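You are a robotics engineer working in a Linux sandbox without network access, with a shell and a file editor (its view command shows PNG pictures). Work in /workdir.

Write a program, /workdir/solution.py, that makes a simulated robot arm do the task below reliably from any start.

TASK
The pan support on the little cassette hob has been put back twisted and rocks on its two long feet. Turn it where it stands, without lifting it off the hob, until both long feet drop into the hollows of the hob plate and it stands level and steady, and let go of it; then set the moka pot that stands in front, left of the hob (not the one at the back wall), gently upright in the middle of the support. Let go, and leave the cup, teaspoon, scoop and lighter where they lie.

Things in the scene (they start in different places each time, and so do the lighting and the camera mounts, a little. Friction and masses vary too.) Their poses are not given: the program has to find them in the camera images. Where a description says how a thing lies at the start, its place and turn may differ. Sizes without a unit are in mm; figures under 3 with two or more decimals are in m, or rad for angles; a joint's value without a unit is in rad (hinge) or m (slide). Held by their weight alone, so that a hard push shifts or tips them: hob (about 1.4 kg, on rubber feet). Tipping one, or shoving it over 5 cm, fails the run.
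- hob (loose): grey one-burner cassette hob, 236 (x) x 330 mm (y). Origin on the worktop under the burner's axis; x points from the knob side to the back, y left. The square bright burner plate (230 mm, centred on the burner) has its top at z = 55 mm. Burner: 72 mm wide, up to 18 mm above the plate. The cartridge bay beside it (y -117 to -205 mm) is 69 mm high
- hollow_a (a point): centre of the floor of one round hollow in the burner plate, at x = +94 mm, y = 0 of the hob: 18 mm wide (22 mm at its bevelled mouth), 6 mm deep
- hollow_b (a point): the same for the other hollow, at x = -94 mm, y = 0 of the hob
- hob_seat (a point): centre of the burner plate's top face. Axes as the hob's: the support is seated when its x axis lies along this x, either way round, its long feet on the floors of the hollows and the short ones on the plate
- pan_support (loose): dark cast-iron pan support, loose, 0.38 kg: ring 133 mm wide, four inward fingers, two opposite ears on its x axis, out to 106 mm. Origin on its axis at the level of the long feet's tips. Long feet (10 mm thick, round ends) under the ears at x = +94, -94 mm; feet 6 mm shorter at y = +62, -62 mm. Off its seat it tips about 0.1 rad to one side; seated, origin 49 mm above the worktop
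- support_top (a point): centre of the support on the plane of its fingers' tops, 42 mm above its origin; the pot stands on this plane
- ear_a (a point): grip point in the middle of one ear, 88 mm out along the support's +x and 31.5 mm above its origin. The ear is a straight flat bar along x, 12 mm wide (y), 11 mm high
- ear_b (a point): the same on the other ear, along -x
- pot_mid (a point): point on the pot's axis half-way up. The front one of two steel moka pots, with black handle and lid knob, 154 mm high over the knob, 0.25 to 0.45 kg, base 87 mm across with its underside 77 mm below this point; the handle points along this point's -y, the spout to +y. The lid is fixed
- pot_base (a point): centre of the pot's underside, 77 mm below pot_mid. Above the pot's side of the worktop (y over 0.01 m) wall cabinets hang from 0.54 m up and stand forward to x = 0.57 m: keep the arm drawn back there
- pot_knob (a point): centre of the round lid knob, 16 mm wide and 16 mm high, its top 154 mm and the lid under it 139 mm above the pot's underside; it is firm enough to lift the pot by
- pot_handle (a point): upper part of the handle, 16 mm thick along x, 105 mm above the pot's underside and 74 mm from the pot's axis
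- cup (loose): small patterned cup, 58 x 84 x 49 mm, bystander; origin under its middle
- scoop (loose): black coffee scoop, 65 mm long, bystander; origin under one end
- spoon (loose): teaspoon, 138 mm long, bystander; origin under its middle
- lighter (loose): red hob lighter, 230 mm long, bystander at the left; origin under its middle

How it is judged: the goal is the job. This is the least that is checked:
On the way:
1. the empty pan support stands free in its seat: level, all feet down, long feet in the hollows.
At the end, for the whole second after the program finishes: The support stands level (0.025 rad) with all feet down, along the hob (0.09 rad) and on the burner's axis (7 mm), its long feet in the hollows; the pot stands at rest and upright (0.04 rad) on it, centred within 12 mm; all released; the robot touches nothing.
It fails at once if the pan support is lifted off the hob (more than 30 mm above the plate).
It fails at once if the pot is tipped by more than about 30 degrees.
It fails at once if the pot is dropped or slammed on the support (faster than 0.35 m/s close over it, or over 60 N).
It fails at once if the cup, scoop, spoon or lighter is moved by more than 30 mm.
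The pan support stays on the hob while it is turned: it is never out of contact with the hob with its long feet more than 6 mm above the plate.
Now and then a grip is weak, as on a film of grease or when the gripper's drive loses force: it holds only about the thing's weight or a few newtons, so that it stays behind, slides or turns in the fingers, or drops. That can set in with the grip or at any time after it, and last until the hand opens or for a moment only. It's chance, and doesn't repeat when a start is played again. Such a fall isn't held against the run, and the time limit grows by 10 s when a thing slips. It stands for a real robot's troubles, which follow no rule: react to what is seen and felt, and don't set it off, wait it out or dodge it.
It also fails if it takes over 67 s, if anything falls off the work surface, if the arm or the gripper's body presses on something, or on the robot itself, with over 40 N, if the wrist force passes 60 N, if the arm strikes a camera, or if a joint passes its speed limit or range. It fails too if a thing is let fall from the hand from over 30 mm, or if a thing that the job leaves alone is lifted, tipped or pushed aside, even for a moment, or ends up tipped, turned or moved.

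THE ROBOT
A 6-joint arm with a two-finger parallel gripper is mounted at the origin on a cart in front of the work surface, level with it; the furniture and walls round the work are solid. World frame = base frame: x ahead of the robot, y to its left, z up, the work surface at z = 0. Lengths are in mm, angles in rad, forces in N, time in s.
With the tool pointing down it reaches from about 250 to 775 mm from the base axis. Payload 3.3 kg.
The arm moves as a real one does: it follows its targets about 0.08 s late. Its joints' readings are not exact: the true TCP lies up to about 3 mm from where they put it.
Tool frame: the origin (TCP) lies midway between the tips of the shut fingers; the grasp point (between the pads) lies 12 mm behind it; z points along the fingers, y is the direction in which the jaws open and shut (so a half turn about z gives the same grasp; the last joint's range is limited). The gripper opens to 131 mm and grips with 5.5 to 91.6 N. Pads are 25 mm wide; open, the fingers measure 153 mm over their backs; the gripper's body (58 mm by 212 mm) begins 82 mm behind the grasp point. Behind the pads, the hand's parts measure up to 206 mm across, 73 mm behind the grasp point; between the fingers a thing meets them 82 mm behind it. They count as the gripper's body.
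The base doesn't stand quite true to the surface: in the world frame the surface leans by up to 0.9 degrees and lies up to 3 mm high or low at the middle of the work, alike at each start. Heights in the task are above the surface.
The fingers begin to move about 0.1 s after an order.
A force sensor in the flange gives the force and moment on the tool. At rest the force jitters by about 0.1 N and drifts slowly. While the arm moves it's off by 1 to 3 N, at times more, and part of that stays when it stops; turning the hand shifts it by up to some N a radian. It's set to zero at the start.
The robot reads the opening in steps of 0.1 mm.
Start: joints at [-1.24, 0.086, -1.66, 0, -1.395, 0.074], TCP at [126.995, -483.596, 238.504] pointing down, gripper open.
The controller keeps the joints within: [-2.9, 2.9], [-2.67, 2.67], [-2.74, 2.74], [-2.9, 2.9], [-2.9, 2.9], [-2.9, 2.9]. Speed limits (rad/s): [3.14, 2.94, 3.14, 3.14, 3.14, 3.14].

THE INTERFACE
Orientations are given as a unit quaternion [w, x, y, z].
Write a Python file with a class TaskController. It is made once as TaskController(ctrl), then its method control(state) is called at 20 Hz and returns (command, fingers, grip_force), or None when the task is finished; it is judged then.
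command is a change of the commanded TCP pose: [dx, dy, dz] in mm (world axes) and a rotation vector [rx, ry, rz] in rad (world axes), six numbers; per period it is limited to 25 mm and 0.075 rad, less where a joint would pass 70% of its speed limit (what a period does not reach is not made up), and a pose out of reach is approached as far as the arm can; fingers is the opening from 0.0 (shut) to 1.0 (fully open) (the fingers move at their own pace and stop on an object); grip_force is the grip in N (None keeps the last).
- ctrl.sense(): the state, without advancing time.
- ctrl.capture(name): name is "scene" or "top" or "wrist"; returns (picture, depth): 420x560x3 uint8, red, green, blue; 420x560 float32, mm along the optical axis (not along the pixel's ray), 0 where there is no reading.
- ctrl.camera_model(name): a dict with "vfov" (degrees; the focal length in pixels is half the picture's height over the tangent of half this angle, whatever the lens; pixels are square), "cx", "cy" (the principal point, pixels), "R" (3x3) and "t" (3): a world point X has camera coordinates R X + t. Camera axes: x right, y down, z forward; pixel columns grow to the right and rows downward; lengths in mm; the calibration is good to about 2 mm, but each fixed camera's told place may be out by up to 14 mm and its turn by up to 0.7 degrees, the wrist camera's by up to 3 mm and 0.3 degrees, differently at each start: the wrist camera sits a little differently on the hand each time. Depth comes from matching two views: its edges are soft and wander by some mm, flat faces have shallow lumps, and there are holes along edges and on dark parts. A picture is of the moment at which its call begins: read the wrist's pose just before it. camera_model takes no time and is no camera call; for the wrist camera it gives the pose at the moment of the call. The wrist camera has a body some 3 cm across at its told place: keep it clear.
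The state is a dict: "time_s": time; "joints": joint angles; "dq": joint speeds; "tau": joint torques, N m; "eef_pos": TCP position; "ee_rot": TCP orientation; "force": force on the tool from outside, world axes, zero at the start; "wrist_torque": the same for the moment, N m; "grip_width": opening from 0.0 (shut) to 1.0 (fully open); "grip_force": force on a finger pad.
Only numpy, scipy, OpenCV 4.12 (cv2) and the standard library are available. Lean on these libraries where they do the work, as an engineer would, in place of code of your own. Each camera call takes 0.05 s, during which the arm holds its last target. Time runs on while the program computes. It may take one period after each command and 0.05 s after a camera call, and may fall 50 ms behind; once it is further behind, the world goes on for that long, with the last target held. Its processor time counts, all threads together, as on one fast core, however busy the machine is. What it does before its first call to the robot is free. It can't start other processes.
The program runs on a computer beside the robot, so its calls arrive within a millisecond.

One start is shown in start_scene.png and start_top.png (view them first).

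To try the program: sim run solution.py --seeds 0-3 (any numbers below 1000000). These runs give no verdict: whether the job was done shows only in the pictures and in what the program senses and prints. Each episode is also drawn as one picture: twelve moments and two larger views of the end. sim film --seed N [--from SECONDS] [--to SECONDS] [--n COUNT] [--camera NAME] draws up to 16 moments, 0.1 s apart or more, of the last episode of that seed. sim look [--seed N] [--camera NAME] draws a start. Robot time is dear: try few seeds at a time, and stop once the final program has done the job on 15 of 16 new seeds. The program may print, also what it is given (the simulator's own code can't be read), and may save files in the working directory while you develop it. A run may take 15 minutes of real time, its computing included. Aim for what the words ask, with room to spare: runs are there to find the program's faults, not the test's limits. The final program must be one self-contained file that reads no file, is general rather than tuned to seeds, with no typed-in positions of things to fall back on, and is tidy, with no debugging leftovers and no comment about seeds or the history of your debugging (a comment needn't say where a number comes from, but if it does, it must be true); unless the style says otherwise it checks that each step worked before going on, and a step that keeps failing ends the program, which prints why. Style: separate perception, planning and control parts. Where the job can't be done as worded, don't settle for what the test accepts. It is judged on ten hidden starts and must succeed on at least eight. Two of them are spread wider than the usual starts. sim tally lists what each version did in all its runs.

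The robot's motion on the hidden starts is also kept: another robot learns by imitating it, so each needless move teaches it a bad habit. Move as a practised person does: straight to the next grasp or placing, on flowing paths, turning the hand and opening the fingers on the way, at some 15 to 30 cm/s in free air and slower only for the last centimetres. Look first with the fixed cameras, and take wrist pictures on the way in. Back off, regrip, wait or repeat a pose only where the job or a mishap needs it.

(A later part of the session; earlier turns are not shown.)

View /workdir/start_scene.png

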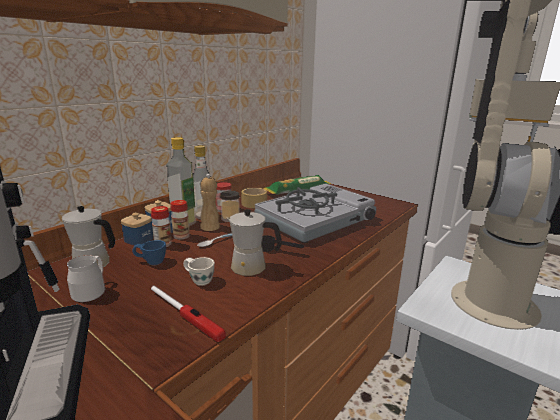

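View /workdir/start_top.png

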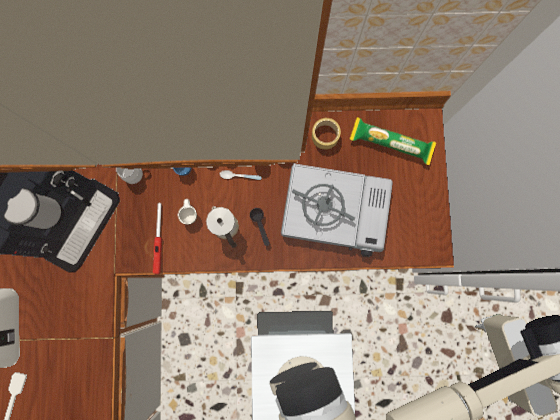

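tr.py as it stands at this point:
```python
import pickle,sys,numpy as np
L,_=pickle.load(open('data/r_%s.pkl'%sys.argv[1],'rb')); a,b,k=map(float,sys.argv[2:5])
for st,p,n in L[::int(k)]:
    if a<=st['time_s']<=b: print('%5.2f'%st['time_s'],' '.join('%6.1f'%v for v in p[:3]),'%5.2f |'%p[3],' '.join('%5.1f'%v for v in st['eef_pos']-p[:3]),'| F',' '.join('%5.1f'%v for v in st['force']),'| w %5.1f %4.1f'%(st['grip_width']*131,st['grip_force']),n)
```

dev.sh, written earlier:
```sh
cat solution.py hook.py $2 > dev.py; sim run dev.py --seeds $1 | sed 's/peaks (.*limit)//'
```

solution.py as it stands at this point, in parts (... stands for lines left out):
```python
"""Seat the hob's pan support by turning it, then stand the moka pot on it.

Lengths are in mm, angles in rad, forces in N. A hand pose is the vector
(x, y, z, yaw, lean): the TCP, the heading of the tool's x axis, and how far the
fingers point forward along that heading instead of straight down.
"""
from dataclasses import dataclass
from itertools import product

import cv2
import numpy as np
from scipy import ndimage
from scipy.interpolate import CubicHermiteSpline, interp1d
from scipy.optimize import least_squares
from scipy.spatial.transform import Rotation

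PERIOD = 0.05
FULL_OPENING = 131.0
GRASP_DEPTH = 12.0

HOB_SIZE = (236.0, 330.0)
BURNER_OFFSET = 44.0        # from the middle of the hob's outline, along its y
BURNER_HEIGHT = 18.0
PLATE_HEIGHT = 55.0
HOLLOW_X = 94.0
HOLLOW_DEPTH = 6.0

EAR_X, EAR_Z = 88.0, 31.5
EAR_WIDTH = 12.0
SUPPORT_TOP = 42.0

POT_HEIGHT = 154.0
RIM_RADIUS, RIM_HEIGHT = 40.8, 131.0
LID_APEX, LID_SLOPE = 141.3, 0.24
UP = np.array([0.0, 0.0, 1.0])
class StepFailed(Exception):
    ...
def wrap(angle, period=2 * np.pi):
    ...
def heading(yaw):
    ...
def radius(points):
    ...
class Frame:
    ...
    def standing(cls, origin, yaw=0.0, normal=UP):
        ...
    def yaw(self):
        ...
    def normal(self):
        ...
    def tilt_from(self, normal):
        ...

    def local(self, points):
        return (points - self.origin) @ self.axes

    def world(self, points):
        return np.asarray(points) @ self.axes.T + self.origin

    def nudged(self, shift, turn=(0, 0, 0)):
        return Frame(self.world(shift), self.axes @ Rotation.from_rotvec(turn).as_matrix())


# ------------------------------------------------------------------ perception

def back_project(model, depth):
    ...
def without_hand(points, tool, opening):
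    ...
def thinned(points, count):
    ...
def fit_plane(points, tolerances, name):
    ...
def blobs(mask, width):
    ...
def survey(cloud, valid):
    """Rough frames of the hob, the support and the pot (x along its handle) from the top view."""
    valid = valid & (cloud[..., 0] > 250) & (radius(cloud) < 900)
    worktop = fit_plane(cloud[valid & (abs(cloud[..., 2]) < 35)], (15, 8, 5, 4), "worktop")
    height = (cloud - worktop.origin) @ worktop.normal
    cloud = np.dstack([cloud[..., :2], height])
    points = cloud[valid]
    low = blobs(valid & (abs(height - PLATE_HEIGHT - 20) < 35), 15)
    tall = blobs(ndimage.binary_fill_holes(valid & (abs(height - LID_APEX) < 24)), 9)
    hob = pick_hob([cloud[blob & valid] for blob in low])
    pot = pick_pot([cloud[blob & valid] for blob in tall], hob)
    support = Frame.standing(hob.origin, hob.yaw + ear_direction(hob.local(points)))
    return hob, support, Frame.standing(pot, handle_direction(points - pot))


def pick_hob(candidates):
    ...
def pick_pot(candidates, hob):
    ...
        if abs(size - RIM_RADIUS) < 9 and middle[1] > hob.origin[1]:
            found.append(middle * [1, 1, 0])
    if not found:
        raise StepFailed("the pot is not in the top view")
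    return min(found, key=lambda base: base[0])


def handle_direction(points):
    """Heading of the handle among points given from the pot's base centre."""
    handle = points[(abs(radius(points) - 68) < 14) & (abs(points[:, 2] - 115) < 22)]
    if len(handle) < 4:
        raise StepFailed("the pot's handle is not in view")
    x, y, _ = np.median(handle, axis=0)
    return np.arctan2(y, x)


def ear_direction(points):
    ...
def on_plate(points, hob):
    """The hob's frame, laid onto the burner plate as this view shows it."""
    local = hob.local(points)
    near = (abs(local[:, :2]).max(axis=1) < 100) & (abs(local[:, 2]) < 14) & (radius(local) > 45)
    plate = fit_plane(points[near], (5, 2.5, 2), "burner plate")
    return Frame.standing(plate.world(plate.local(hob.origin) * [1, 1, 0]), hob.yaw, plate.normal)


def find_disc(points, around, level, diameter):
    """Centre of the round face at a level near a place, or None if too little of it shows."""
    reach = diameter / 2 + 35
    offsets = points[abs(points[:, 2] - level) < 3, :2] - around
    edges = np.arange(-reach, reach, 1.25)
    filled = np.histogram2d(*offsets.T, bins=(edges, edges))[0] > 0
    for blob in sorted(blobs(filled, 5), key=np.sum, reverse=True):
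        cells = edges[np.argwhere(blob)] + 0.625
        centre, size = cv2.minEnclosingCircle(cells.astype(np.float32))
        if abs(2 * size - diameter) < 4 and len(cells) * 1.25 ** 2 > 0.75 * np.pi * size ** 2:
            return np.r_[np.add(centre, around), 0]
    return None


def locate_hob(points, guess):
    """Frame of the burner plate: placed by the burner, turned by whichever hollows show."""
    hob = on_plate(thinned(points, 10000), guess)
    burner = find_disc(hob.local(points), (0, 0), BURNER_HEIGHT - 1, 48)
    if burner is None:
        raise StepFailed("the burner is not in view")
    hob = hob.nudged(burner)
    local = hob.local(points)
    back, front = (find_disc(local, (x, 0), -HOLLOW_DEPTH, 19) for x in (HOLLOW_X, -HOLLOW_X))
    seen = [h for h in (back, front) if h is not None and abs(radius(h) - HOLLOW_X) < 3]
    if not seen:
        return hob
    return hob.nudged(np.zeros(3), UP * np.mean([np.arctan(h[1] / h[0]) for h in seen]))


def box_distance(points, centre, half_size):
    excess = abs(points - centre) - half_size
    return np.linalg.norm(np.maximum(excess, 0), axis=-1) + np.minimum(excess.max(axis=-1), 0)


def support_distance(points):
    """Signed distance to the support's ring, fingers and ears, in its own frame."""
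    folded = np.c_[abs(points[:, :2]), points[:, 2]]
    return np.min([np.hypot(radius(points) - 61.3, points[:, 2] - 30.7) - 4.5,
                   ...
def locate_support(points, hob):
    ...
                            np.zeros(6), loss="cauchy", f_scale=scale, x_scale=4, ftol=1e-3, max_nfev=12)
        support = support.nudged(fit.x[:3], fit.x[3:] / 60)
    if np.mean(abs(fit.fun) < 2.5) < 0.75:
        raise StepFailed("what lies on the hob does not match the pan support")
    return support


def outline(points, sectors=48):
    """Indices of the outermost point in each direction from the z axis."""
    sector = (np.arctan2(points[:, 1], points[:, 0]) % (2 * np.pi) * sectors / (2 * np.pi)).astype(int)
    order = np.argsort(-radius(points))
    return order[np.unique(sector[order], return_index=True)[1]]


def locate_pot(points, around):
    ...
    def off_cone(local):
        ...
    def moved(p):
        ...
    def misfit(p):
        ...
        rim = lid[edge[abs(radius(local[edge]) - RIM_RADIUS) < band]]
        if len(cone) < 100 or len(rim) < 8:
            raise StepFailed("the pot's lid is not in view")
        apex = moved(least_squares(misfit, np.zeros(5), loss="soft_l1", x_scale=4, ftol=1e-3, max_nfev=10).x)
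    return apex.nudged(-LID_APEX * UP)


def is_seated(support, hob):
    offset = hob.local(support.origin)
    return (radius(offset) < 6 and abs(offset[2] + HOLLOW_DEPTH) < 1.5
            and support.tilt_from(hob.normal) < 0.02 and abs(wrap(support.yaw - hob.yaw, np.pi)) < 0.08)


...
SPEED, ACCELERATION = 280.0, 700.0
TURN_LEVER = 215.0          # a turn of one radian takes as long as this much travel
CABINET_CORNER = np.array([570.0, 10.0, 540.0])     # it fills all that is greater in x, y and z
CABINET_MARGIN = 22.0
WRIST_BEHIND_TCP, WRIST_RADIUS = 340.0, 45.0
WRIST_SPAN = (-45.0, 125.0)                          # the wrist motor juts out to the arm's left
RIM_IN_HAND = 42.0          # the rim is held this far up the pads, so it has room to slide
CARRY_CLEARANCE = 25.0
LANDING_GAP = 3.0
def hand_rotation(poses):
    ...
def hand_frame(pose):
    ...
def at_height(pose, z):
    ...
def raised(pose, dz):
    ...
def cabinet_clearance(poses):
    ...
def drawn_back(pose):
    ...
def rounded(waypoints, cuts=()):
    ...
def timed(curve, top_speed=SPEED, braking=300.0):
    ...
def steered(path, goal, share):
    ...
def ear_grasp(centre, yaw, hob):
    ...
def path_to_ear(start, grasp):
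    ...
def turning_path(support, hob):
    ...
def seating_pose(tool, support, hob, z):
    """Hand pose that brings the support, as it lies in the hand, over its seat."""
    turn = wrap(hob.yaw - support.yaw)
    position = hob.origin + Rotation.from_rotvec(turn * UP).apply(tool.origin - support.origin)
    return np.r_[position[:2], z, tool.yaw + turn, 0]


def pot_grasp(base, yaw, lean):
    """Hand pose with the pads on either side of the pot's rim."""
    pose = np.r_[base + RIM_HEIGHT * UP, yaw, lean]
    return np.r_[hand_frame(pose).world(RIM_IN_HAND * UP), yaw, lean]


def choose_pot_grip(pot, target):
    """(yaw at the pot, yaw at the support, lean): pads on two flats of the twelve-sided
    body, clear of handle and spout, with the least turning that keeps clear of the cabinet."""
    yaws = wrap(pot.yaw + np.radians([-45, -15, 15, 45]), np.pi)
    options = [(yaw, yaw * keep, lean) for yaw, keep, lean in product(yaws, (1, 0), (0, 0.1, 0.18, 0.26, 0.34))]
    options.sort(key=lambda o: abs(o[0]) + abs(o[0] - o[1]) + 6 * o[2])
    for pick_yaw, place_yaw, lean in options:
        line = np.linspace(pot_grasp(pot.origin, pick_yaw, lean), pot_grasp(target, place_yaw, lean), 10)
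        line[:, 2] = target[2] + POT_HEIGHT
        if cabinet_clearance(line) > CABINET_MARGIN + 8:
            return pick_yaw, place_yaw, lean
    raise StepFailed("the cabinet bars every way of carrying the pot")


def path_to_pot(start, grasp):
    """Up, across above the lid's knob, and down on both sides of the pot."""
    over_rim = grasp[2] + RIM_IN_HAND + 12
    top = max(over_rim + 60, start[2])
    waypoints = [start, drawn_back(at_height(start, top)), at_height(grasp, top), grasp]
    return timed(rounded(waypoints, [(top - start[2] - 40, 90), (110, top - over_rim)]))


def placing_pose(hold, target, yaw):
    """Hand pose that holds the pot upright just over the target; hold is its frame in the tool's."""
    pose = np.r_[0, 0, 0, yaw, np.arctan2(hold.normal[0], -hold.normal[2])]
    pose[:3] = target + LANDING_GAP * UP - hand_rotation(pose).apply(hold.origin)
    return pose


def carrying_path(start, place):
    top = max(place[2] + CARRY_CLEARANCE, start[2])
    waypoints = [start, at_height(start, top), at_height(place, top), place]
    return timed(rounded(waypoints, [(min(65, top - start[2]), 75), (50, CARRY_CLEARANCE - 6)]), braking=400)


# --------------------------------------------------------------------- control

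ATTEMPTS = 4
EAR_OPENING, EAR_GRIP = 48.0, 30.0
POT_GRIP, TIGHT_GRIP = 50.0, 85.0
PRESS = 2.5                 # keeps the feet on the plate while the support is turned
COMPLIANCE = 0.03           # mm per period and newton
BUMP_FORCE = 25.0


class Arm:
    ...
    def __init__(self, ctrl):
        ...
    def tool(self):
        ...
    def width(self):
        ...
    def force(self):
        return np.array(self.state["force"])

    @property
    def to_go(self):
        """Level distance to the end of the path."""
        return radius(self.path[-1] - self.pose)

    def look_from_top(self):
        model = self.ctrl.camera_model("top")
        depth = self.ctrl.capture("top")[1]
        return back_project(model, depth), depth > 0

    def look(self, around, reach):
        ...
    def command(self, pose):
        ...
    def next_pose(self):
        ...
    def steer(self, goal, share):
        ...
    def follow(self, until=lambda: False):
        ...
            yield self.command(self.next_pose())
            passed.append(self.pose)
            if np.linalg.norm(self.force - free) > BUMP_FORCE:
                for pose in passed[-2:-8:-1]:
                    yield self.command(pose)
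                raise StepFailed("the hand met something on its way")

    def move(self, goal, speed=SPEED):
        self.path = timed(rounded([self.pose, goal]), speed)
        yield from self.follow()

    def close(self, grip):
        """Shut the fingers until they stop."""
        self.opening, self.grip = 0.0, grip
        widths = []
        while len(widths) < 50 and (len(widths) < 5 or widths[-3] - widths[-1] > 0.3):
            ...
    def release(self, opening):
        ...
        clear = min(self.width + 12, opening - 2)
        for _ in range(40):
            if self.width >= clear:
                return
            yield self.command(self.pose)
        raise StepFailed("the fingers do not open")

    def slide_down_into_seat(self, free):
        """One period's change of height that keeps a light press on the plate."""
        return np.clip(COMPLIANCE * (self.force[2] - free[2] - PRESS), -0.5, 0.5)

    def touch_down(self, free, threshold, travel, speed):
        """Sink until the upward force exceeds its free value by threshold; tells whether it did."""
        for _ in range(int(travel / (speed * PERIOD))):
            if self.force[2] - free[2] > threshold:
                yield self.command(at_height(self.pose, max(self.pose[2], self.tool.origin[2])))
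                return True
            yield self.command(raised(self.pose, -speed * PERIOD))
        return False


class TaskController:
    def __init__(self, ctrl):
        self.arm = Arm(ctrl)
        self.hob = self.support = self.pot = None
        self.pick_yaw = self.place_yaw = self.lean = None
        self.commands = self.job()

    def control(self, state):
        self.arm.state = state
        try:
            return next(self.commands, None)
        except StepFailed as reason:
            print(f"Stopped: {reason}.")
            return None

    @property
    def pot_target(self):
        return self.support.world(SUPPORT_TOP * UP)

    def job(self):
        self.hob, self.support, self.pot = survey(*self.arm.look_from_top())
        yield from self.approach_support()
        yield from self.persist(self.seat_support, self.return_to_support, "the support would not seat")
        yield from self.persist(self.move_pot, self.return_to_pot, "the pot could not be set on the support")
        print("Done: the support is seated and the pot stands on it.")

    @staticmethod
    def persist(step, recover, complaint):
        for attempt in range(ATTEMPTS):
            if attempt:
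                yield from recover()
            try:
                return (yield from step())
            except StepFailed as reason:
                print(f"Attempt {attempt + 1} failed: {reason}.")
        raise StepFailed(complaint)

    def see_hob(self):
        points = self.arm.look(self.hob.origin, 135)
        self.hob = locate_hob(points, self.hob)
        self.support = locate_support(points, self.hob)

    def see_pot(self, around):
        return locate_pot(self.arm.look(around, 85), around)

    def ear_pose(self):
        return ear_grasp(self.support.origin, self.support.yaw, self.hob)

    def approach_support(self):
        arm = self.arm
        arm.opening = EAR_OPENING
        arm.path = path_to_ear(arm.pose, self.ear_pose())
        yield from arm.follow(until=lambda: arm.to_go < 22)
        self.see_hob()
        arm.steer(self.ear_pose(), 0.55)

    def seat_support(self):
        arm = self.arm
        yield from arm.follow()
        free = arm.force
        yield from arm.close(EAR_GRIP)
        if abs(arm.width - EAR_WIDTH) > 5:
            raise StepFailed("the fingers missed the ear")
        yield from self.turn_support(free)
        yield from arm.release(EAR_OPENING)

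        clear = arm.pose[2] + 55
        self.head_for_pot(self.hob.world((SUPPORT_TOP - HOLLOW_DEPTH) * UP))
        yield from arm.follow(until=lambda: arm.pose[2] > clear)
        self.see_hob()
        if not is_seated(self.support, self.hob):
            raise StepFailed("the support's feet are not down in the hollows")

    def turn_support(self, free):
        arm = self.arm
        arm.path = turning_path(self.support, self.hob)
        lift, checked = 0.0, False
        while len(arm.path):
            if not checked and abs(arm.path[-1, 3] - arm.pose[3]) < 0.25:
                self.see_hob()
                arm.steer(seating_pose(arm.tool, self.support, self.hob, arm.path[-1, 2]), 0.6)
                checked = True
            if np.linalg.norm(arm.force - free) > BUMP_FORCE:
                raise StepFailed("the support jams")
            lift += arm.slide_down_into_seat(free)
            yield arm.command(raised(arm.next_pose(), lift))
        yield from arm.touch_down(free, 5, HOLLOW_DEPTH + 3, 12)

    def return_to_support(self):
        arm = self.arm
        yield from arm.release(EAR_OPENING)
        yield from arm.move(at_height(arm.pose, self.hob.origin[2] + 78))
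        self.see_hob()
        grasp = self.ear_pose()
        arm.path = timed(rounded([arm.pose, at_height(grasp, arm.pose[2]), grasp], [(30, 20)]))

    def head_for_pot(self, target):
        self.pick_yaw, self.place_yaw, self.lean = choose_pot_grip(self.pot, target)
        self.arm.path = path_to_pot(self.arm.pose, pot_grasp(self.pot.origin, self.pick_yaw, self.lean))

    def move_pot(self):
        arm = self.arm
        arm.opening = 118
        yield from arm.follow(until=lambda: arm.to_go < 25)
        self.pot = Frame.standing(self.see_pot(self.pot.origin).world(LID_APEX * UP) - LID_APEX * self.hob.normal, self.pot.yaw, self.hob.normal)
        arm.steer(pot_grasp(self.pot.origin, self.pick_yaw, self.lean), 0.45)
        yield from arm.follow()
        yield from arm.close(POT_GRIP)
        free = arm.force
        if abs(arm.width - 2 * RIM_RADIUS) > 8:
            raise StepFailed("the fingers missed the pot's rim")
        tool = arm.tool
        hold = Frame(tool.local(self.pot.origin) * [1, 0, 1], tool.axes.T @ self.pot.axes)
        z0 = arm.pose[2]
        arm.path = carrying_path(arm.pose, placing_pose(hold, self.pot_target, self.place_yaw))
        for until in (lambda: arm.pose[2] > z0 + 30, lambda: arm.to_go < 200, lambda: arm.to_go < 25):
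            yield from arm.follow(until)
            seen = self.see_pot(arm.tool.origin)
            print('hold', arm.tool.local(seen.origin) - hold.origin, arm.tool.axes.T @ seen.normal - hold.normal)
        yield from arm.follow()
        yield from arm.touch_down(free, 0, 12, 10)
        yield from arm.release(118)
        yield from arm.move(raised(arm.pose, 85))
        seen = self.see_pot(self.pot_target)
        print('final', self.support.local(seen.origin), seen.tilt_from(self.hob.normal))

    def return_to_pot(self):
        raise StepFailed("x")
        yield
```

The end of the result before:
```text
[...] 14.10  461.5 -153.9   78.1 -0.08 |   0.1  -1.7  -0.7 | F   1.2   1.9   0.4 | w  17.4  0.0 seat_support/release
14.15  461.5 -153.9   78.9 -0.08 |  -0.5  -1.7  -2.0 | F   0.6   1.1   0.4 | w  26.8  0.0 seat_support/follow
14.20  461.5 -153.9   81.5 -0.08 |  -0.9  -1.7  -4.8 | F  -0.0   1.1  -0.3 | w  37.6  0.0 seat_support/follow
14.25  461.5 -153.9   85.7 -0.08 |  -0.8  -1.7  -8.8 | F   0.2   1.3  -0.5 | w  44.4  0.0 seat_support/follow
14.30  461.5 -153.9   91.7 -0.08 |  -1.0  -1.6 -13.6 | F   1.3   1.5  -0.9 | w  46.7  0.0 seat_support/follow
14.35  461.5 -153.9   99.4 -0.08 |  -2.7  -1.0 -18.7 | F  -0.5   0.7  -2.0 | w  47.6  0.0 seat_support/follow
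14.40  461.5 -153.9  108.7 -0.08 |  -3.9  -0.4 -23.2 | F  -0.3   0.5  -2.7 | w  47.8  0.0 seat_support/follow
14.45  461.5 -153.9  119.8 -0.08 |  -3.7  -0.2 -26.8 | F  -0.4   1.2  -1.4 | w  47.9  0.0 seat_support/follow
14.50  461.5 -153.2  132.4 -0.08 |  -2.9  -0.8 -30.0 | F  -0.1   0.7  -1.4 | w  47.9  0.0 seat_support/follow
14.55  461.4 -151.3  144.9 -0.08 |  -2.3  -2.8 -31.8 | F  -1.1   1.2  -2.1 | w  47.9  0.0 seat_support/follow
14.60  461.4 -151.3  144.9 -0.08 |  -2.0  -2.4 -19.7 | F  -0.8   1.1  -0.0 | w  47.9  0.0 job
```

```bash
cd /workdir; python3 - <<'E'
s=open('solution.py').read()
a=s.index('def box_distance');b=s.index('def outline')
s=s[:a]+'''def bar_distance(points, centre, half_size, top):
    """Signed distance to the top and sides of a bar."""
    excess = np.c_[abs(points[:, :2] - centre) - half_size, points[:, 2] - top]
    return np.linalg.norm(np.maximum(excess, 0), axis=1) + np.minimum(excess.max(axis=1), 0)


def support_distance(points):
    """Signed distance to the support's ring, fingers and ears, in its own frame.

    The parts have no undersides, which a fit to a view from above could mistake for their tops.
    """
    folded = np.c_[abs(points[:, :2]), points[:, 2]]
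    return np.min([np.hypot(radius(points) - 61.3, np.maximum(points[:, 2] - 30.7, 0)) - 4.5,
                   bar_distance(folded, (43, 0), (25, 4.3), SUPPORT_TOP),
                   bar_distance(folded, (0, 43), (4.3, 25), SUPPORT_TOP),
                   bar_distance(folded, (85, 0), (21, EAR_WIDTH / 2), EAR_Z + 5.5)], axis=0)


def locate_support(points, hob):
    """Frame of the pan support, its x axis within a quarter turn of the hob's."""
    local = hob.local(points)
    raised_part = (radius(local) < 120) & (abs(local[:, 2] - 39) < 15)
    if raised_part.sum() < 400:
        raise StepFailed("the pan support is not in view")
    iron, local = thinned(points[raised_part], 400), local[raised_part]
    level = np.median(local[radius(local) < 50, 2]) - SUPPORT_TOP
    support = hob.nudged(level * UP, ear_direction(local) * UP)
    for scale in (4.0, 1.0):
        fit = least_squares(lambda p: support_distance(support.nudged(p[:3], p[3:] / 60).local(iron)),
                            np.zeros(6), loss="cauchy", f_scale=scale, x_scale=4, ftol=1e-3, max_nfev=12)
        support = support.nudged(fit.x[:3], fit.x[3:] / 60)
    if np.mean(abs(fit.fun) < 2.5) < 0.75:
        raise StepFailed("what lies on the hob does not match the pan support")
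    return support


'''+s[b:]
open('solution.py','w').write(s)
E
cat > off.py <<'E'
import pickle,glob,sys,time
from solution import *
np.set_printoptions(suppress=True,linewidth=160,precision=3)
for f in sys.argv[1:]:
  for st,a,P in pickle.load(open(f,'rb'))[1]:
    if a[1]>100:
        t=time.process_time();h=locate_hob(P,Frame.standing(a[0],-.218));u=locate_support(P,h)
        print(round(st['time_s'],2),h.origin,h.local(u.origin),Rotation.from_matrix(h.axes.T@u.axes).as_euler('ZYX'),round(time.process_time()-t,3))
E
export OMP_NUM_THREADS=1; python3 off.py data/r_562_159.pkl; sh dev.sh 2;  python3 tr.py 562_159 7.5 16 2
```

```text
1.9 [ 551.472 -161.708   58.203] [ 1.586  2.09  -0.238] [ 0.594 -0.002 -0.094] 0.049
3.8 [ 550.856 -162.788   58.371] [ 0.081 -2.949 -0.491] [ 0.275 -0.    -0.069] 0.037
5.85 [ 550.419 -162.37    58.146] [ 1.38  -0.047 -6.137] [-0.018 -0.002  0.   ] 0.03
6.25 [ 550.256 -161.951   58.02 ] [ 1.66  -0.247 -6.187] [-0.02  -0.003 -0.002] 0.028
7.6 [ 550.875 -160.889   58.19 ] [ 1.18   0.124 -6.1  ] [-0.057  0.004  0.002] 0.033
8.95 [ 550.819 -161.209   58.136] [ 1.195 -0.049 -6.152] [ 0.046 -0.002 -0.   ] 0.028
9.2 [ 551.108 -161.514   58.013] [ 0.721  0.277 -6.179] [ 0.04  -0.002  0.   ] 0.027
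10.55 [ 550.379 -161.381   58.213] [ 1.618  0.069 -6.133] [-0.023 -0.     0.   ] 0.029
11.7 [ 549.946 -162.182   58.135] [ 1.704  0.051 -6.136] [ 0.049 -0.004 -0.   ] 0.026
11.95 [ 550.685 -162.517   58.05 ] [ 0.839  0.309 -6.212] [ 0.054 -0.002 -0.   ] 0.025
13.2 [ 550.06  -166.959   58.324] [ 1.236 -0.125 -6.166] [ 0.07  -0.003 -0.   ] 0.032
14.6 [ 549.259 -168.309   58.162] [ 1.255  0.034 -6.154] [ 0.075 -0.001 -0.001] 0.025
seed 2: ran (14.8 s)
  : {'wrist_N': 11.83, 'joint_speed': 0.31}
  printed:
    id 562_159 pot [448. 260.   0.] 2.69
    1.90 hob [ 551.6 -161.6   58.2] -0.218 sup [ 1.5  1.9 -0.2] [ 0.593 -0.002 -0.094]
    3.80 hob [ 550.9 -162.8   58.4] -0.250 sup [ 0.1 -3.  -0.5] [ 0.311 -0.    -0.067]
    5.90 hob [ 550.1 -162.    58.1] -0.250 sup [ 1.6  0.1 -6.2] [-0.014  0.001 -0.002]
    hold [ 0.385  1.527 -0.202] [0.004 0.004 0.001]
    hold [ 0.349  1.727 -0.26 ] [0.003 0.002 0.001]
    hold [ 0.471  1.225 -0.203] [0.002 0.006 0.   ]
    final [ 1.199 -0.442 40.797] 0.005873553796543216
    Done: the support is seated and the pot stands on it.
    grip [-0.195 -0.195  0.26 ] cab 25
seed 2 drawn, picture: /workdir/pics/film_13_2.png
1 run
 7.50  459.0  239.6  183.2 -0.20 |  -1.3 -23.6  13.4 | F   0.6   1.5   0.5 | w 118.0  0.0 move_pot/follow
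 7.65  456.6  250.5  168.9 -0.20 |   0.4 -10.7  15.0 | F  -0.9   0.2  -0.2 | w 118.0  0.0 move_pot/follow
 7.75  452.1  254.1  150.7 -0.19 |   6.7  -4.3  25.9 | F   0.7   1.6   0.9 | w 118.0  0.0 move_pot/follow
 7.85  447.9  252.7  131.9 -0.19 |   7.4   2.6  27.8 | F  -1.5   0.8   0.6 | w 118.0  0.0 move_pot/follow
 7.95  446.4  252.0  116.8 -0.19 |   3.2   2.1  22.5 | F  -1.7   0.7  -0.4 | w 118.0  0.0 move_pot/follow
 8.05  446.4  252.0  105.1 -0.19 |   0.3   0.1  17.7 | F  -0.7   1.3   0.5 | w 118.0  0.0 move_pot/follow
 8.15  446.4  252.0   96.2 -0.19 |   0.6   0.4  14.1 | F   0.1   0.3   0.6 | w 118.0  0.0 move_pot/follow
 8.25  446.4  252.0   90.4 -0.19 |   0.7   0.5   9.7 | F  -0.1   1.6   0.0 | w 118.0  0.0 move_pot/follow
 8.35  446.4  252.0   87.4 -0.19 |   0.2   0.2   5.0 | F  -0.2   1.3   0.0 | w 118.0  0.0 move_pot/follow
 8.45  446.4  252.0   87.1 -0.19 |  -0.0  -0.0   1.4 | F   0.6   0.6  -0.4 | w 118.0  0.0 move_pot/close
 8.55  446.4  252.0   87.1 -0.19 |   0.0   0.0   0.6 | F   0.0   1.0   0.3 | w 118.0  0.0 move_pot/close
 8.65  446.4  252.0   87.1 -0.19 |   0.1   0.1   0.7 | F   0.1   0.8   0.2 | w 103.6  0.0 move_pot/close
 8.75  446.4  252.0   87.1 -0.19 |   0.2   0.2   0.7 | F   0.9   3.7   1.8 | w  81.3  3.8 move_pot/close
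 8.85  446.4  252.0   87.1 -0.19 |   0.2   0.1   0.7 | F   0.1   1.1   1.0 | w  80.0 50.0 move_pot/close
 8.95  446.4  252.0   90.5 -0.19 |   0.2   0.1  -2.8 | F   0.2   1.0   1.0 | w  80.0 50.0 move_pot/follow
 9.05  446.4  252.0  100.8 -0.19 |   0.1  -0.1 -13.0 | F   0.5   1.6  -3.5 | w  80.0 50.0 move_pot/follow
 9.15  446.4  252.0  117.9 -0.19 |  -2.7  -3.4 -25.1 | F  -0.0  -0.7  -5.6 | w  80.0 50.0 move_pot/follow
 9.30  446.4  252.0  141.8 -0.19 |  -0.4  -1.3 -25.2 | F   1.2   1.6  -2.8 | w  80.0 50.0 move_pot/follow
 9.40  446.9  250.4  165.8 -0.19 |  -1.8  -0.6 -32.3 | F  -0.5   1.2  -3.7 | w  80.0 50.0 move_pot/follow
 9.50  448.8  243.6  184.7 -0.19 |  -3.2   6.5 -26.0 | F  -0.6   0.8  -3.0 | w  80.0 50.0 move_pot/follow
 9.60  452.0  231.9  198.4 -0.19 |  -4.2  15.0 -17.5 | F   0.2   0.7  -2.2 | w  80.0 50.0 move_pot/follow
 9.70  456.9  214.5  207.9 -0.19 |  -6.2  22.1 -12.1 | F   0.6   1.1  -1.4 | w  80.0 50.0 move_pot/follow
 9.80  463.7  190.1  212.6 -0.19 |  -8.6  30.4  -6.9 | F  -1.0   1.0  -3.3 | w  80.0 50.0 move_pot/follow
 9.90  471.2  163.4  213.0 -0.19 |  -8.0  35.6   0.9 | F   0.2   2.1  -0.9 | w  80.0 50.0 move_pot/follow
10.00  478.7  136.7  213.0 -0.19 |  -8.7  34.5   3.0 | F  -1.8   1.5  -0.3 | w  80.0 50.0 move_pot/follow
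10.10  486.1  110.0  213.0 -0.19 |  -9.4  33.7   2.2 | F   0.3   0.4  -3.0 | w  80.0 50.0 move_pot/follow
10.20  493.6   83.3  213.0 -0.19 |  -9.5  33.5   1.9 | F  -1.2  -0.0  -2.5 | w  80.0 50.0 move_pot/follow
10.30  501.0   56.6  213.0 -0.19 |  -9.6  33.4   1.5 | F   1.1   0.5  -3.7 | w  80.0 50.0 move_pot/follow
10.40  508.5   29.9  213.0 -0.19 | -11.4  33.0   0.8 | F  -1.4   1.1  -3.2 | w  80.0 50.0 move_pot/follow
10.50  516.0    3.2  213.0 -0.19 | -11.8  33.0   1.4 | F  -0.7   1.5  -1.7 | w  80.0 50.0 move_pot/follow
10.65  523.4  -23.5  213.0 -0.19 | -11.2  31.5   1.6 | F  -0.0   4.3  -3.6 | w  80.0 50.0 move_pot/follow
10.75  530.9  -50.2  213.0 -0.19 | -11.8  34.3   1.7 | F   0.3   2.4  -2.7 | w  80.0 50.0 move_pot/follow
10.85  538.4  -76.9  213.0 -0.19 | -11.4  33.9   1.9 | F  -0.6   0.5  -2.0 | w  80.0 50.0 move_pot/follow
10.95  545.4 -102.2  213.0 -0.19 | -11.0  32.5   1.8 | F   0.1   0.6  -2.0 | w  80.0 50.0 move_pot/follow
11.05  551.5 -123.8  212.9 -0.19 |  -9.7  28.4   1.9 | F  -0.4   1.5  -0.9 | w  80.0 50.0 move_pot/follow
11.15  556.4 -141.5  211.1 -0.19 |  -8.0  23.5   3.6 | F  -0.4   1.2  -2.5 | w  80.0 50.0 move_pot/follow
11.30  560.2 -154.9  206.9 -0.19 |  -5.0  13.7   5.6 | F  -0.3   1.2  -1.8 | w  80.0 50.0 move_pot/follow
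11.40  562.3 -162.6  199.9 -0.19 |  -4.0  12.0   9.5 | F  -0.5   0.9  -1.2 | w  80.0 50.0 move_pot/follow
11.50  562.7 -164.0  192.4 -0.19 |  -0.7   3.3  10.7 | F  -0.1  -0.1  -2.1 | w  80.0 50.0 move_pot/follow
11.60  562.7 -164.0  188.5 -0.19 |   1.8  -0.6   7.8 | F   0.2   0.4  -2.5 | w  80.0 50.0 move_pot/follow
11.70  562.7 -164.0  187.5 -0.19 |   1.2  -0.4   3.3 | F  -0.2   1.2  -3.1 | w  80.0 50.0 move_pot/touch_down
11.80  562.7 -164.0  186.5 -0.19 |   0.3  -0.1   2.2 | F  -0.4   1.3  -2.2 | w  80.0 50.0 move_pot/touch_down
11.90  562.7 -164.0  185.5 -0.19 |   0.6  -0.2   2.8 | F   0.0   0.9  -1.6 | w  80.0 50.0 move_pot/touch_down
12.00  562.7 -164.0  184.5 -0.19 |   0.6  -0.2   2.7 | F   0.2   0.8  -1.8 | w  80.0 50.0 move_pot/touch_down
12.10  562.7 -164.0  183.5 -0.19 |   0.3  -0.1   2.2 | F  -0.0   1.1  -2.6 | w  80.0 50.0 move_pot/touch_down
12.20  562.7 -164.0  182.5 -0.19 |   0.2  -0.1   1.8 | F  -0.1   0.9  -2.3 | w  80.0 50.0 move_pot/touch_down
12.30  562.7 -164.0  183.7 -0.19 |   0.5  -0.2   0.0 | F  -1.0   1.4   3.6 | w  80.0 50.0 move_pot/touch_down
12.40  562.7 -164.0  183.7 -0.19 |   0.7  -0.3   0.0 | F  -0.9   1.2   3.4 | w  80.0 50.0 move_pot/release
12.50  562.7 -164.0  183.7 -0.19 |   0.7  -0.3  -0.0 | F   0.2   0.5   0.3 | w  85.1  0.0 move_pot/release
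12.60  562.7 -164.0  187.2 -0.19 |   0.7  -0.3  -3.5 | F  -0.1   0.7   0.2 | w 105.3  0.0 move/follow
12.70  562.7 -164.0  197.7 -0.19 |  -0.9   0.1 -14.3 | F  -0.0   0.3   0.1 | w 116.4  0.0 move/follow
12.80  562.7 -164.0  214.7 -0.19 |  -2.8   0.6 -25.3 | F  -0.2   1.9  -1.7 | w 117.8  0.0 move/follow
12.90  562.7 -164.0  231.2 -0.19 |  -1.5   0.4 -24.3 | F  -0.9   1.7  -0.5 | w 118.0  0.0 move/follow
13.00  562.7 -164.0  244.7 -0.19 |  -0.1   0.1 -18.5 | F  -0.3   0.6   0.2 | w 118.0  0.0 move/follow
13.10  562.7 -164.0  255.2 -0.19 |   0.2   0.1 -14.0 | F   0.5   1.6   0.5 | w 118.0  0.0 move/follow
13.20  562.7 -164.0  262.7 -0.19 |   0.1   0.1 -10.1 | F   0.1   0.8  -0.2 | w 118.0  0.0 move/follow
13.30  562.7 -164.0  267.2 -0.19 |   0.2   0.1  -6.1 | F  -0.6   1.9   0.6 | w 118.0  0.0 move/follow
13.40  562.7 -164.0  268.7 -0.19 |   0.2   0.1  -2.2 | F  -0.1   0.8   0.4 | w 118.0  0.0 move/follow
```

```bash
cd /workdir; python3 - <<'E'
s=open('solution.py').read()
def rep(a,b):
    global s
    assert s.count(a)==1,a
    s=s.replace(a,b)
def between(a,b,new):
    global s
    i=s.index(a); j=s.index(b,i) if b else len(s)
    s=s[:i]+new+s[j:]
between('def find_disc','def bar_distance','''def find_disc(points, around, level, diameter):
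    """Centre of the round face at a level near a place, or None if too little of it shows."""
    cell, reach = 1.25, diameter / 2 + 40
    offsets = points[abs(points[:, 2] - level) < 3, :2] - around
    edges = np.arange(-reach, reach, cell)
    filled = np.histogram2d(*offsets.T, bins=(edges, edges))[0] > 0
    for blob in blobs(filled, 5):
        cells = edges[np.argwhere(blob)] + cell / 2
        centre, size = cv2.minEnclosingCircle(cells.astype(np.float32))
        if abs(2 * size / diameter - 1) < 0.13 and len(cells) * cell ** 2 > 0.7 * np.pi * size ** 2:
            return np.r_[np.add(centre, around), 0]
    return None


def locate_hob(points, guess):
    """Frame of the burner plate, centred on the burner; it keeps the heading of the guess."""
    hob = on_plate(thinned(points, 10000), guess)
    burner = find_disc(hob.local(points), (0, 0), BURNER_HEIGHT - 1, BURNER_CAP)
    if burner is None:
        raise StepFailed("the burner is not in view")
    return hob.nudged(burner)


def turned_to_hollows(points, hob):
    """The hob's frame with the median of its own heading and those of the hollows that show."""
    local = hob.local(points)
    hollows = [find_disc(local, (x, 0), -HOLLOW_DEPTH, HOLLOW_WIDTH) for x in (HOLLOW_X, -HOLLOW_X)]
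    turns = [np.arctan(h[1] / h[0]) for h in hollows if h is not None and abs(radius(h) - HOLLOW_X) < 3]
    print('turns', np.round(turns, 3)) #DEV
    return hob.nudged(np.zeros(3), np.median(turns + [0]) * UP)


''')
rep("BURNER_HEIGHT = 18.0","BURNER_HEIGHT, BURNER_CAP = 18.0, 48.0")
rep("HOLLOW_DEPTH = 6.0","HOLLOW_WIDTH, HOLLOW_DEPTH = 18.0, 6.0")
rep('''def locate_support(points, hob):
    """Frame of the pan support, its x axis within a quarter turn of the hob's."""''','''def locate_support(points, hob, yaw):
    """Frame of the pan support, its x axis taken within a quarter turn of a heading."""''')
rep("    support = hob.nudged(level * UP, ear_direction(local) * UP)","    twist = yaw - hob.yaw\n    support = hob.nudged(level * UP, (twist + wrap(ear_direction(local) - twist, np.pi)) * UP)")
rep('''def is_seated(''','''def find_lost_pot(points, yaw):
    """Frame of a pot standing somewhere among the points; yaw serves if its handle is hidden."""
    tall = points[points[:, 2] > RIM_HEIGHT - 12]
    if len(tall) < 800:
        raise StepFailed("no upright pot is in view")
    pot = locate_pot(points, np.median(tall, axis=0))
    with suppress(StepFailed):
        yaw = pot.yaw + handle_direction(pot.local(points), 100)
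    return Frame.standing(pot.origin, yaw, pot.normal)


def has_slipped(before, now):
    """Compares two frames of the pot in the hand."""
    shift = now.world(RIM_HEIGHT * UP) - before.world(RIM_HEIGHT * UP)
    return np.hypot(shift[0], shift[2]) > 4 or now.tilt_from(before.normal) > 0.06


def stands_centred(pot, support):
    offset = support.local(pot.origin)
    return radius(offset) < 9 and abs(offset[2] - SUPPORT_TOP) < 5 and pot.tilt_from(support.normal) < 0.035


def is_seated(''')
rep("from dataclasses","from contextlib import suppress\nfrom dataclasses")
rep("def handle_direction(points):","def handle_direction(points, least):")
rep("len(handle) < 4","len(handle) < least")
rep("handle_direction(points - pot)","handle_direction(points - pot, 4)")
between("def pot_grasp","def choose_pot","""def pot_grasp(pot, yaw, lean):
    \"\"\"Hand pose with the pads on either side of the pot's rim.\"\"\"
    pose = np.r_[pot.world(RIM_HEIGHT * UP), yaw, lean]
    return np.r_[hand_frame(pose).world(RIM_IN_HAND * UP), yaw, lean]


""")
rep("""    options = [(yaw, yaw * keep, lean) for yaw, keep, lean in product(yaws, (1, 0), (0, 0.1, 0.18, 0.26, 0.34))]""","""    options = [(yaw, yaw * keep, lean) for yaw, keep, lean in product(yaws, (1, 0), (0.1, 0.18, 0.26, 0.34, 0.42))]""")
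rep("pot_grasp(pot.origin, pick_yaw, lean), pot_grasp(target, place_yaw, lean)","pot_grasp(pot, pick_yaw, lean), pot_grasp(Frame.standing(target), place_yaw, lean)")
between("def placing_pose","def carrying_path",'''def placing_pose(hold, target, yaw, lean):
    """Hand pose, near a planned lean, that holds the pot upright just over the target.

    hold is the pot's frame in the tool's.
    """
    upright = np.arctan2(hold.normal[0], -hold.normal[2])
    pose = np.r_[0, 0, 0, yaw, np.clip(upright, lean - 0.05, lean + 0.15)]
    pose[:3] = target + LANDING_GAP * UP - hand_rotation(pose).apply(hold.origin)
    return pose


''')
rep("    def nudged(",'''    def seen_from(self, other):
        return Frame(other.local(self.origin), other.axes.T @ self.axes)

    def nudged(''')
rep("POT_GRIP, TIGHT_GRIP = 50.0, 85.0","POT_OPENING, POT_GRIP, TIGHT_GRIP = 125.0, 30.0, 85.0")
rep("return radius(self.path[-1] - self.pose)","return radius(self.path[-1] - self.pose) if len(self.path) else 0.0")
rep("    def look_from_top",'''    @property
    def grips_firmly(self):
        return self.state["grip_force"] > self.grip / 2

    def look_from_top''')
rep('''    def move(self, goal, speed=SPEED):
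        self.path = timed(rounded([self.pose, goal]), speed)
        yield from self.follow()
''','''    def move(self, goal):
        self.path = timed(rounded([self.pose, goal]))
        yield from self.follow()

    def halt(self):
        """Drop the path and let the arm catch up with its target."""
        self.path = self.path[:0]
        for _ in range(3):
            yield self.command(self.pose)
''')
between("    def slide_down_into_seat","    def touch_down","")
between("class TaskController",None,'''class TaskController:
    def __init__(self, ctrl):
        self.arm = Arm(ctrl)
        self.hob = self.support = self.pot = None
        self.pick_yaw = self.place_yaw = self.lean = None
        self.commands = self.job()

    def control(self, state):
        self.arm.state = state
        try:
            return next(self.commands, None)
        except StepFailed as reason:
            print(f"Stopped: {reason}.")
            return None

    def job(self):
        yield from self.persist(self.start_out, "the work could not be made out")
        yield from self.persist(self.seat_support, "the support would not seat")
        yield from self.persist(self.move_pot, "the pot could not be set on the support")
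        print("Done: the support is seated and the pot stands on it.")

    @staticmethod
    def persist(step, complaint):
        for attempt in range(ATTEMPTS):
            try:
                return (yield from step(again=attempt > 0))
            except StepFailed as reason:
                print(f"Attempt {attempt + 1} failed: {reason}.")
        raise StepFailed(complaint)

    def start_out(self, again):
        arm = self.arm
        if again:
            yield from arm.halt()
        self.hob, self.support, self.pot = survey(*arm.look_from_top())
        arm.path = path_to_ear(arm.pose, self.ear_pose())
        arm.opening = EAR_OPENING

    # The pan support

    def ear_pose(self):
        return ear_grasp(self.support.origin, self.support.yaw, self.hob)

    def see_hob(self, with_hollows=False):
        points = self.arm.look(self.hob.origin, 135)
        self.hob = locate_hob(points, self.hob)
        if with_hollows:
            self.hob = turned_to_hollows(points, self.hob)
        self.support = locate_support(points, self.hob, self.support.yaw)

    def seat_support(self, again):
        arm = self.arm
        if again:
            yield from self.back_off_support()
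            if is_seated(self.support, self.hob):
                self.head_for_pot()
                return
        else:
            yield from arm.follow(until=lambda: arm.to_go < 22)
            self.see_hob(with_hollows=True)
            arm.steer(self.ear_pose(), 0.5)
        yield from arm.follow()

        free = arm.force
        yield from arm.close(EAR_GRIP)
        if abs(arm.width - EAR_WIDTH) > 5:
            raise StepFailed("the fingers missed the ear")
        yield from self.turn_support(free)
        yield from arm.release(EAR_OPENING)

        clear = arm.pose[2] + 55
        self.support = self.hob.nudged(-HOLLOW_DEPTH * UP)
        self.head_for_pot()
        yield from arm.follow(until=lambda: arm.pose[2] > clear)
        self.see_hob()
        if not is_seated(self.support, self.hob):
            raise StepFailed("the support's feet are not down in the hollows")

    def turn_support(self, free):
        """Slide the support round under a light press, correct by sight near the end, and sink it."""
        arm = self.arm
        arm.path = turning_path(self.support, self.hob)
        lift, corrected = 0.0, False
        while len(arm.path):
            if not corrected and abs(arm.path[-1, 3] - arm.pose[3]) < 0.25:
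                self.see_hob()
                goal = seating_pose(arm.tool, self.support, self.hob, arm.path[-1, 2])
                if radius(goal - arm.path[-1]) > 18 or abs(goal[3] - arm.path[-1, 3]) > 0.2:
                    raise StepFailed("the ear slipped in the fingers")
                arm.steer(goal, 0.6)
                corrected = True
            if np.linalg.norm(arm.force - free) > BUMP_FORCE:
                raise StepFailed("the support jams")
            lift += COMPLIANCE * (arm.force[2] - free[2] - PRESS)
            yield arm.command(raised(arm.next_pose(), lift))
            self.support = Frame.standing(self.support.origin, arm.pose[3], self.hob.normal)
        yield from arm.touch_down(free, 3, HOLLOW_DEPTH + 4, 15)

    def back_off_support(self):
        """Let go, look at the support from just above, and plan the way back to its ear."""
        arm = self.arm
        yield from arm.release(EAR_OPENING)
        yield from arm.move(drawn_back(at_height(arm.pose, self.hob.origin[2] + 70)))
        self.see_hob(with_hollows=True)
        grasp = self.ear_pose()
        arm.path = timed(rounded([arm.pose, at_height(grasp, arm.pose[2]), grasp], [(30, 15)]))

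    # The pot

    def pot_target(self):
        return self.support.world(SUPPORT_TOP * UP)

    def see_pot(self, around):
        return locate_pot(self.arm.look(around, 85), around)

    def see_hold(self):
        """The pot's frame in the tool's."""
        hold = self.see_pot(self.arm.tool.origin).seen_from(self.arm.tool)
        if hold.world(RIM_HEIGHT * UP)[2] > 0 or self.arm.width < 2 * RIM_RADIUS - 12:
            raise StepFailed("the pot slipped out of the fingers")
        return hold

    def head_for_pot(self):
        self.pick_yaw, self.place_yaw, self.lean = choose_pot_grip(self.pot, self.pot_target())
        self.arm.path = path_to_pot(self.arm.pose, pot_grasp(self.pot, self.pick_yaw, self.lean))

    def move_pot(self, again):
        arm = self.arm
        if again:
            yield from self.back_off_pot()
            if stands_centred(self.pot, self.support):
                return
            self.head_for_pot()
        else:
            arm.opening = POT_OPENING
            yield from arm.follow(until=lambda: arm.to_go < 30)
            rim = self.see_pot(self.pot.origin).world(RIM_HEIGHT * UP)
            self.pot = Frame.standing(rim - RIM_HEIGHT * self.hob.normal, self.pot.yaw, self.hob.normal)
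            arm.steer(pot_grasp(self.pot, self.pick_yaw, self.lean), 0.42)

        for _ in range(ATTEMPTS):
            yield from arm.follow()
            free = arm.force
            yield from arm.close(POT_GRIP)
            if abs(arm.width - 2 * RIM_RADIUS) > 8:
                raise StepFailed("the fingers missed the pot's rim")
            delivered = yield from self.carry_pot(free)
            if not (yield from arm.touch_down(free, 1, 14, 10)):
                self.confirm_landing(self.pot_target() if delivered else self.pot.origin)
            yield from arm.release(POT_OPENING)
            if delivered:
                break
            seen = self.see_pot(self.pot.origin)
            self.pot = Frame.standing(seen.origin, self.pot.yaw, seen.normal)
            arm.path = timed(rounded([arm.pose, pot_grasp(self.pot, self.pick_yaw, self.lean)]))
        else:
            raise StepFailed("the pot keeps slipping")

        yield from arm.move(raised(arm.pose, 85))
        if not stands_centred(self.see_pot(self.pot_target()), self.support):
            raise StepFailed("the pot does not stand in the middle of the support")

    def carry_pot(self, free):
        """Carry the pot, watching the grip. Tells whether it got over the support or was put back."""
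        arm = self.arm
        hold, aloft = self.pot.seen_from(arm.tool), arm.pose[2] + 26
        arm.path = carrying_path(arm.pose, placing_pose(hold, self.pot_target(), self.place_yaw, self.lean))
        for due in (lambda: arm.pose[2] > aloft, lambda: arm.to_go < 185, lambda: arm.to_go < 12):
            yield from arm.follow(until=lambda: due() or not arm.grips_firmly)
            now = self.see_hold()
            if has_slipped(hold, now) or not arm.grips_firmly:
                return (yield from self.rescue_pot(now, free))
        yield from arm.follow(until=lambda: arm.force[2] > free[2] + 4)
        return True

    def rescue_pot(self, hold, free):
        """Grip harder and bring the slipping pot down where it stood or, if well under way, on the support."""
        arm = self.arm
        arm.grip = TIGHT_GRIP
        onward = radius(arm.pose[:3] - self.pot.origin) > 45 or self.pot.origin[2] > PLATE_HEIGHT / 2
        print(f"The pot is slipping: {'going on to the support' if onward else 'putting it back to regrip'}.")
        if onward:
            target, yaw = self.pot_target(), self.place_yaw
        else:
            target, yaw = self.pot.origin, self.pick_yaw
            yield from arm.halt()
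            hold = self.see_hold()
            place = placing_pose(hold, target, yaw, self.lean)
            arm.path = timed(rounded([arm.pose, at_height(place, arm.pose[2]), place], [(45, 45)]))
        while len(arm.path) and arm.force[2] < free[2] + 4:
            arm.steer(placing_pose(hold, target, yaw, self.lean), min(1, 5 / len(arm.path)))
            left = len(arm.path) - 5
            yield from arm.follow(until=lambda: 4 <= len(arm.path) <= left or arm.force[2] > free[2] + 4)
            if len(arm.path) and arm.force[2] < free[2] + 4:
                hold = self.see_hold()
        return onward

    def confirm_landing(self, target):
        """A weak grip passes on too little force to feel the landing, so judge it by sight."""
        if self.see_pot(target).origin[2] > target[2] + 4:
            raise StepFailed("the pot did not come down")

    def back_off_pot(self):
        """Let go, rise clear of the pot wherever it stands now, and find it again."""
        arm = self.arm
        yield from arm.halt()
        if arm.opening == 0 and abs(arm.width - 2 * RIM_RADIUS) < 8:
            yield from arm.touch_down(arm.force, 5, max(arm.pose[2] - RIM_HEIGHT + RIM_IN_HAND, 0), 25)
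        yield from arm.release(POT_OPENING)
        yield from arm.move(at_height(arm.pose, self.pot_target()[2] + POT_HEIGHT + 20))
        self.pot = find_lost_pot(arm.look(arm.pose, 130), self.pot.yaw + arm.pose[3] - self.pick_yaw)
''')
open('solution.py','w').write(s)
E
cat >> hook.py <<'E'
    def see_hold(s):
        h=super().see_hold(); print('%.2f hold'%s.arm.state['time_s'],h.world(RIM_HEIGHT*UP).round(1),(s.arm.tool.axes@h.normal)[:2],'w %.1f g %.1f'%(s.arm.width,s.arm.state['grip_force'])); return h
_sc=stands_centred
def stands_centred(p,u):
    print('final',u.local(p.origin).round(1),'%.3f'%p.tilt_from(u.normal)); return _sc(p,u)
E
sh dev.sh 0-7
```

```text
seed 0: stopped at 2.40 s: the program stopped with an error, or used up its computing time (2.4 s)
  : {'wrist_N': 1.3, 'joint_speed': 0.2}
  printed:
    Traceback (most recent call last):
      File "/workdir/dev.py", line 849, in control
        r=super().control(st)
      File "/workdir/dev.py", line 633, in control
        return next(self.commands, None)
      File "/workdir/dev.py", line 640, in job
        yield from self.persist(self.seat_support, "the support would not seat")
      File "/workdir/dev.py", line 648, in persist
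        return (yield from step(again=attempt > 0))
                ^^^^^^^^^^^^^^^^^^^^^^^^^^^^^^^^^^
      File "/workdir/dev.py", line 682, in seat_support
        self.see_hob(with_hollows=True)
        ~~~~~~~~~~~~^^^^^^^^^^^^^^^^^^^
    TypeError: TaskController.see_hob() got an unexpected keyword argument 'with_hollows'
    id 558_181 pot [448. 322.   0.] 1.84
seed 1: stopped at 2.45 s: the program stopped with an error, or used up its computing time (2.45 s)
  : {'wrist_N': 1.12, 'joint_speed': 0.29}
  printed:
    Traceback (most recent call last):
      File "/workdir/dev.py", line 849, in control
        r=super().control(st)
      File "/workdir/dev.py", line 633, in control
        return next(self.commands, None)
      File "/workdir/dev.py", line 640, in job
        yield from self.persist(self.seat_support, "the support would not seat")
      File "/workdir/dev.py", line 648, in persist
        return (yield from step(again=attempt > 0))
                ^^^^^^^^^^^^^^^^^^^^^^^^^^^^^^^^^^
      File "/workdir/dev.py", line 682, in seat_support
        self.see_hob(with_hollows=True)
        ~~~~~~~~~~~~^^^^^^^^^^^^^^^^^^^
    TypeError: TaskController.see_hob() got an unexpected keyword argument 'with_hollows'
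    id 548_56 pot [433. 170.   0.] -1.28
seed 2: stopped at 1.90 s: the program stopped with an error, or used up its computing time (1.9 s)
  : {'wrist_N': 1.25, 'joint_speed': 0.2}
  printed:
    Traceback (most recent call last):
      File "/workdir/dev.py", line 849, in control
        r=super().control(st)
      File "/workdir/dev.py", line 633, in control
        return next(self.commands, None)
      File "/workdir/dev.py", line 640, in job
        yield from self.persist(self.seat_support, "the support would not seat")
      File "/workdir/dev.py", line 648, in persist
        return (yield from step(again=attempt > 0))
                ^^^^^^^^^^^^^^^^^^^^^^^^^^^^^^^^^^
      File "/workdir/dev.py", line 682, in seat_support
        self.see_hob(with_hollows=True)
        ~~~~~~~~~~~~^^^^^^^^^^^^^^^^^^^
    TypeError: TaskController.see_hob() got an unexpected keyword argument 'with_hollows'
    id 562_159 pot [448. 260.   0.] 2.69
seed 3: stopped at 1.90 s: the program stopped with an error, or used up its computing time (1.9 s)
  : {'wrist_N': 1.14, 'joint_speed': 0.26}
  printed:
    Traceback (most recent call last):
      File "/workdir/dev.py", line 849, in control
        r=super().control(st)
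      File "/workdir/dev.py", line 633, in control
        return next(self.commands, None)
      File "/workdir/dev.py", line 640, in job
        yield from self.persist(self.seat_support, "the support would not seat")
      File "/workdir/dev.py", line 648, in persist
        return (yield from step(again=attempt > 0))
                ^^^^^^^^^^^^^^^^^^^^^^^^^^^^^^^^^^
      File "/workdir/dev.py", line 682, in seat_support
        self.see_hob(with_hollows=True)
        ~~~~~~~~~~~~^^^^^^^^^^^^^^^^^^^
    TypeError: TaskController.see_hob() got an unexpected keyword argument 'with_hollows'
    id 528_174 pot [481. 199.   0.] -1.4
seed 4: stopped at 1.80 s: the program stopped with an error, or used up its computing time (1.8 s)
  : {'wrist_N': 1.25, 'joint_speed': 0.23}
  printed:
    Traceback (most recent call last):
      File "/workdir/dev.py", line 849, in control
        r=super().control(st)
      File "/workdir/dev.py", line 633, in control
        return next(self.commands, None)
      File "/workdir/dev.py", line 640, in job
        yield from self.persist(self.seat_support, "the support would not seat")
      File "/workdir/dev.py", line 648, in persist
        return (yield from step(again=attempt > 0))
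                ^^^^^^^^^^^^^^^^^^^^^^^^^^^^^^^^^^
      File "/workdir/dev.py", line 682, in seat_support
        self.see_hob(with_hollows=True)
        ~~~~~~~~~~~~^^^^^^^^^^^^^^^^^^^
    TypeError: TaskController.see_hob() got an unexpected keyword argument 'with_hollows'
    id 540_173 pot [444. 278.   0.] -1.69
seed 5: stopped at 1.95 s: the program stopped with an error, or used up its computing time (1.95 s)
  : {'wrist_N': 1.23, 'joint_speed': 0.2}
  printed:
    Traceback (most recent call last):
      File "/workdir/dev.py", line 849, in control
        r=super().control(st)
      File "/workdir/dev.py", line 633, in control
        return next(self.commands, None)
      File "/workdir/dev.py", line 640, in job
        yield from self.persist(self.seat_support, "the support would not seat")
      File "/workdir/dev.py", line 648, in persist
        return (yield from step(again=attempt > 0))
                ^^^^^^^^^^^^^^^^^^^^^^^^^^^^^^^^^^
      File "/workdir/dev.py", line 682, in seat_support
        self.see_hob(with_hollows=True)
        ~~~~~~~~~~~~^^^^^^^^^^^^^^^^^^^
    TypeError: TaskController.see_hob() got an unexpected keyword argument 'with_hollows'
    id 535_116 pot [463. 263.   0.] 2.91
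seed 6: stopped at 2.10 s: the program stopped with an error, or used up its computing time (2.1 s)
  : {'wrist_N': 1.04, 'joint_speed': 0.28}
  printed:
    Traceback (most recent call last):
      File "/workdir/dev.py", line 849, in control
        r=super().control(st)
      File "/workdir/dev.py", line 633, in control
        return next(self.commands, None)
      File "/workdir/dev.py", line 640, in job
        yield from self.persist(self.seat_support, "the support would not seat")
      File "/workdir/dev.py", line 648, in persist
        return (yield from step(again=attempt > 0))
                ^^^^^^^^^^^^^^^^^^^^^^^^^^^^^^^^^^
      File "/workdir/dev.py", line 682, in seat_support
        self.see_hob(with_hollows=True)
        ~~~~~~~~~~~~^^^^^^^^^^^^^^^^^^^
    TypeError: TaskController.see_hob() got an unexpected keyword argument 'with_hollows'
    id 518_172 pot [472. 201.   0.] 0.76
seed 7: stopped at 2.35 s: the program stopped with an error, or used up its computing time (2.35 s)
  : {'wrist_N': 1.26, 'joint_speed': 0.21}
  printed:
    Traceback (most recent call last):
      File "/workdir/dev.py", line 849, in control
        r=super().control(st)
      File "/workdir/dev.py", line 633, in control
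        return next(self.commands, None)
      File "/workdir/dev.py", line 640, in job
        yield from self.persist(self.seat_support, "the support would not seat")
      File "/workdir/dev.py", line 648, in persist
        return (yield from step(again=attempt > 0))
                ^^^^^^^^^^^^^^^^^^^^^^^^^^^^^^^^^^
      File "/workdir/dev.py", line 682, in seat_support
        self.see_hob(with_hollows=True)
        ~~~~~~~~~~~~^^^^^^^^^^^^^^^^^^^
    TypeError: TaskController.see_hob() got an unexpected keyword argument 'with_hollows'
    id 557_132 pot [436. 276.   0.] -2.85
seed 0 drawn, picture: /workdir/pics/film_21_0.png
seed 1 drawn, picture: /workdir/pics/film_21_1.png
seed 2 drawn, picture: /workdir/pics/film_21_2.png
seed 3 drawn, picture: /workdir/pics/film_21_3.png
seed 4 drawn, picture: /workdir/pics/film_21_4.png
seed 5 drawn, picture: /workdir/pics/film_21_5.png
seed 6 drawn, picture: /workdir/pics/film_21_6.png
seed 7 drawn, picture: /workdir/pics/film_21_7.png
8 run
```

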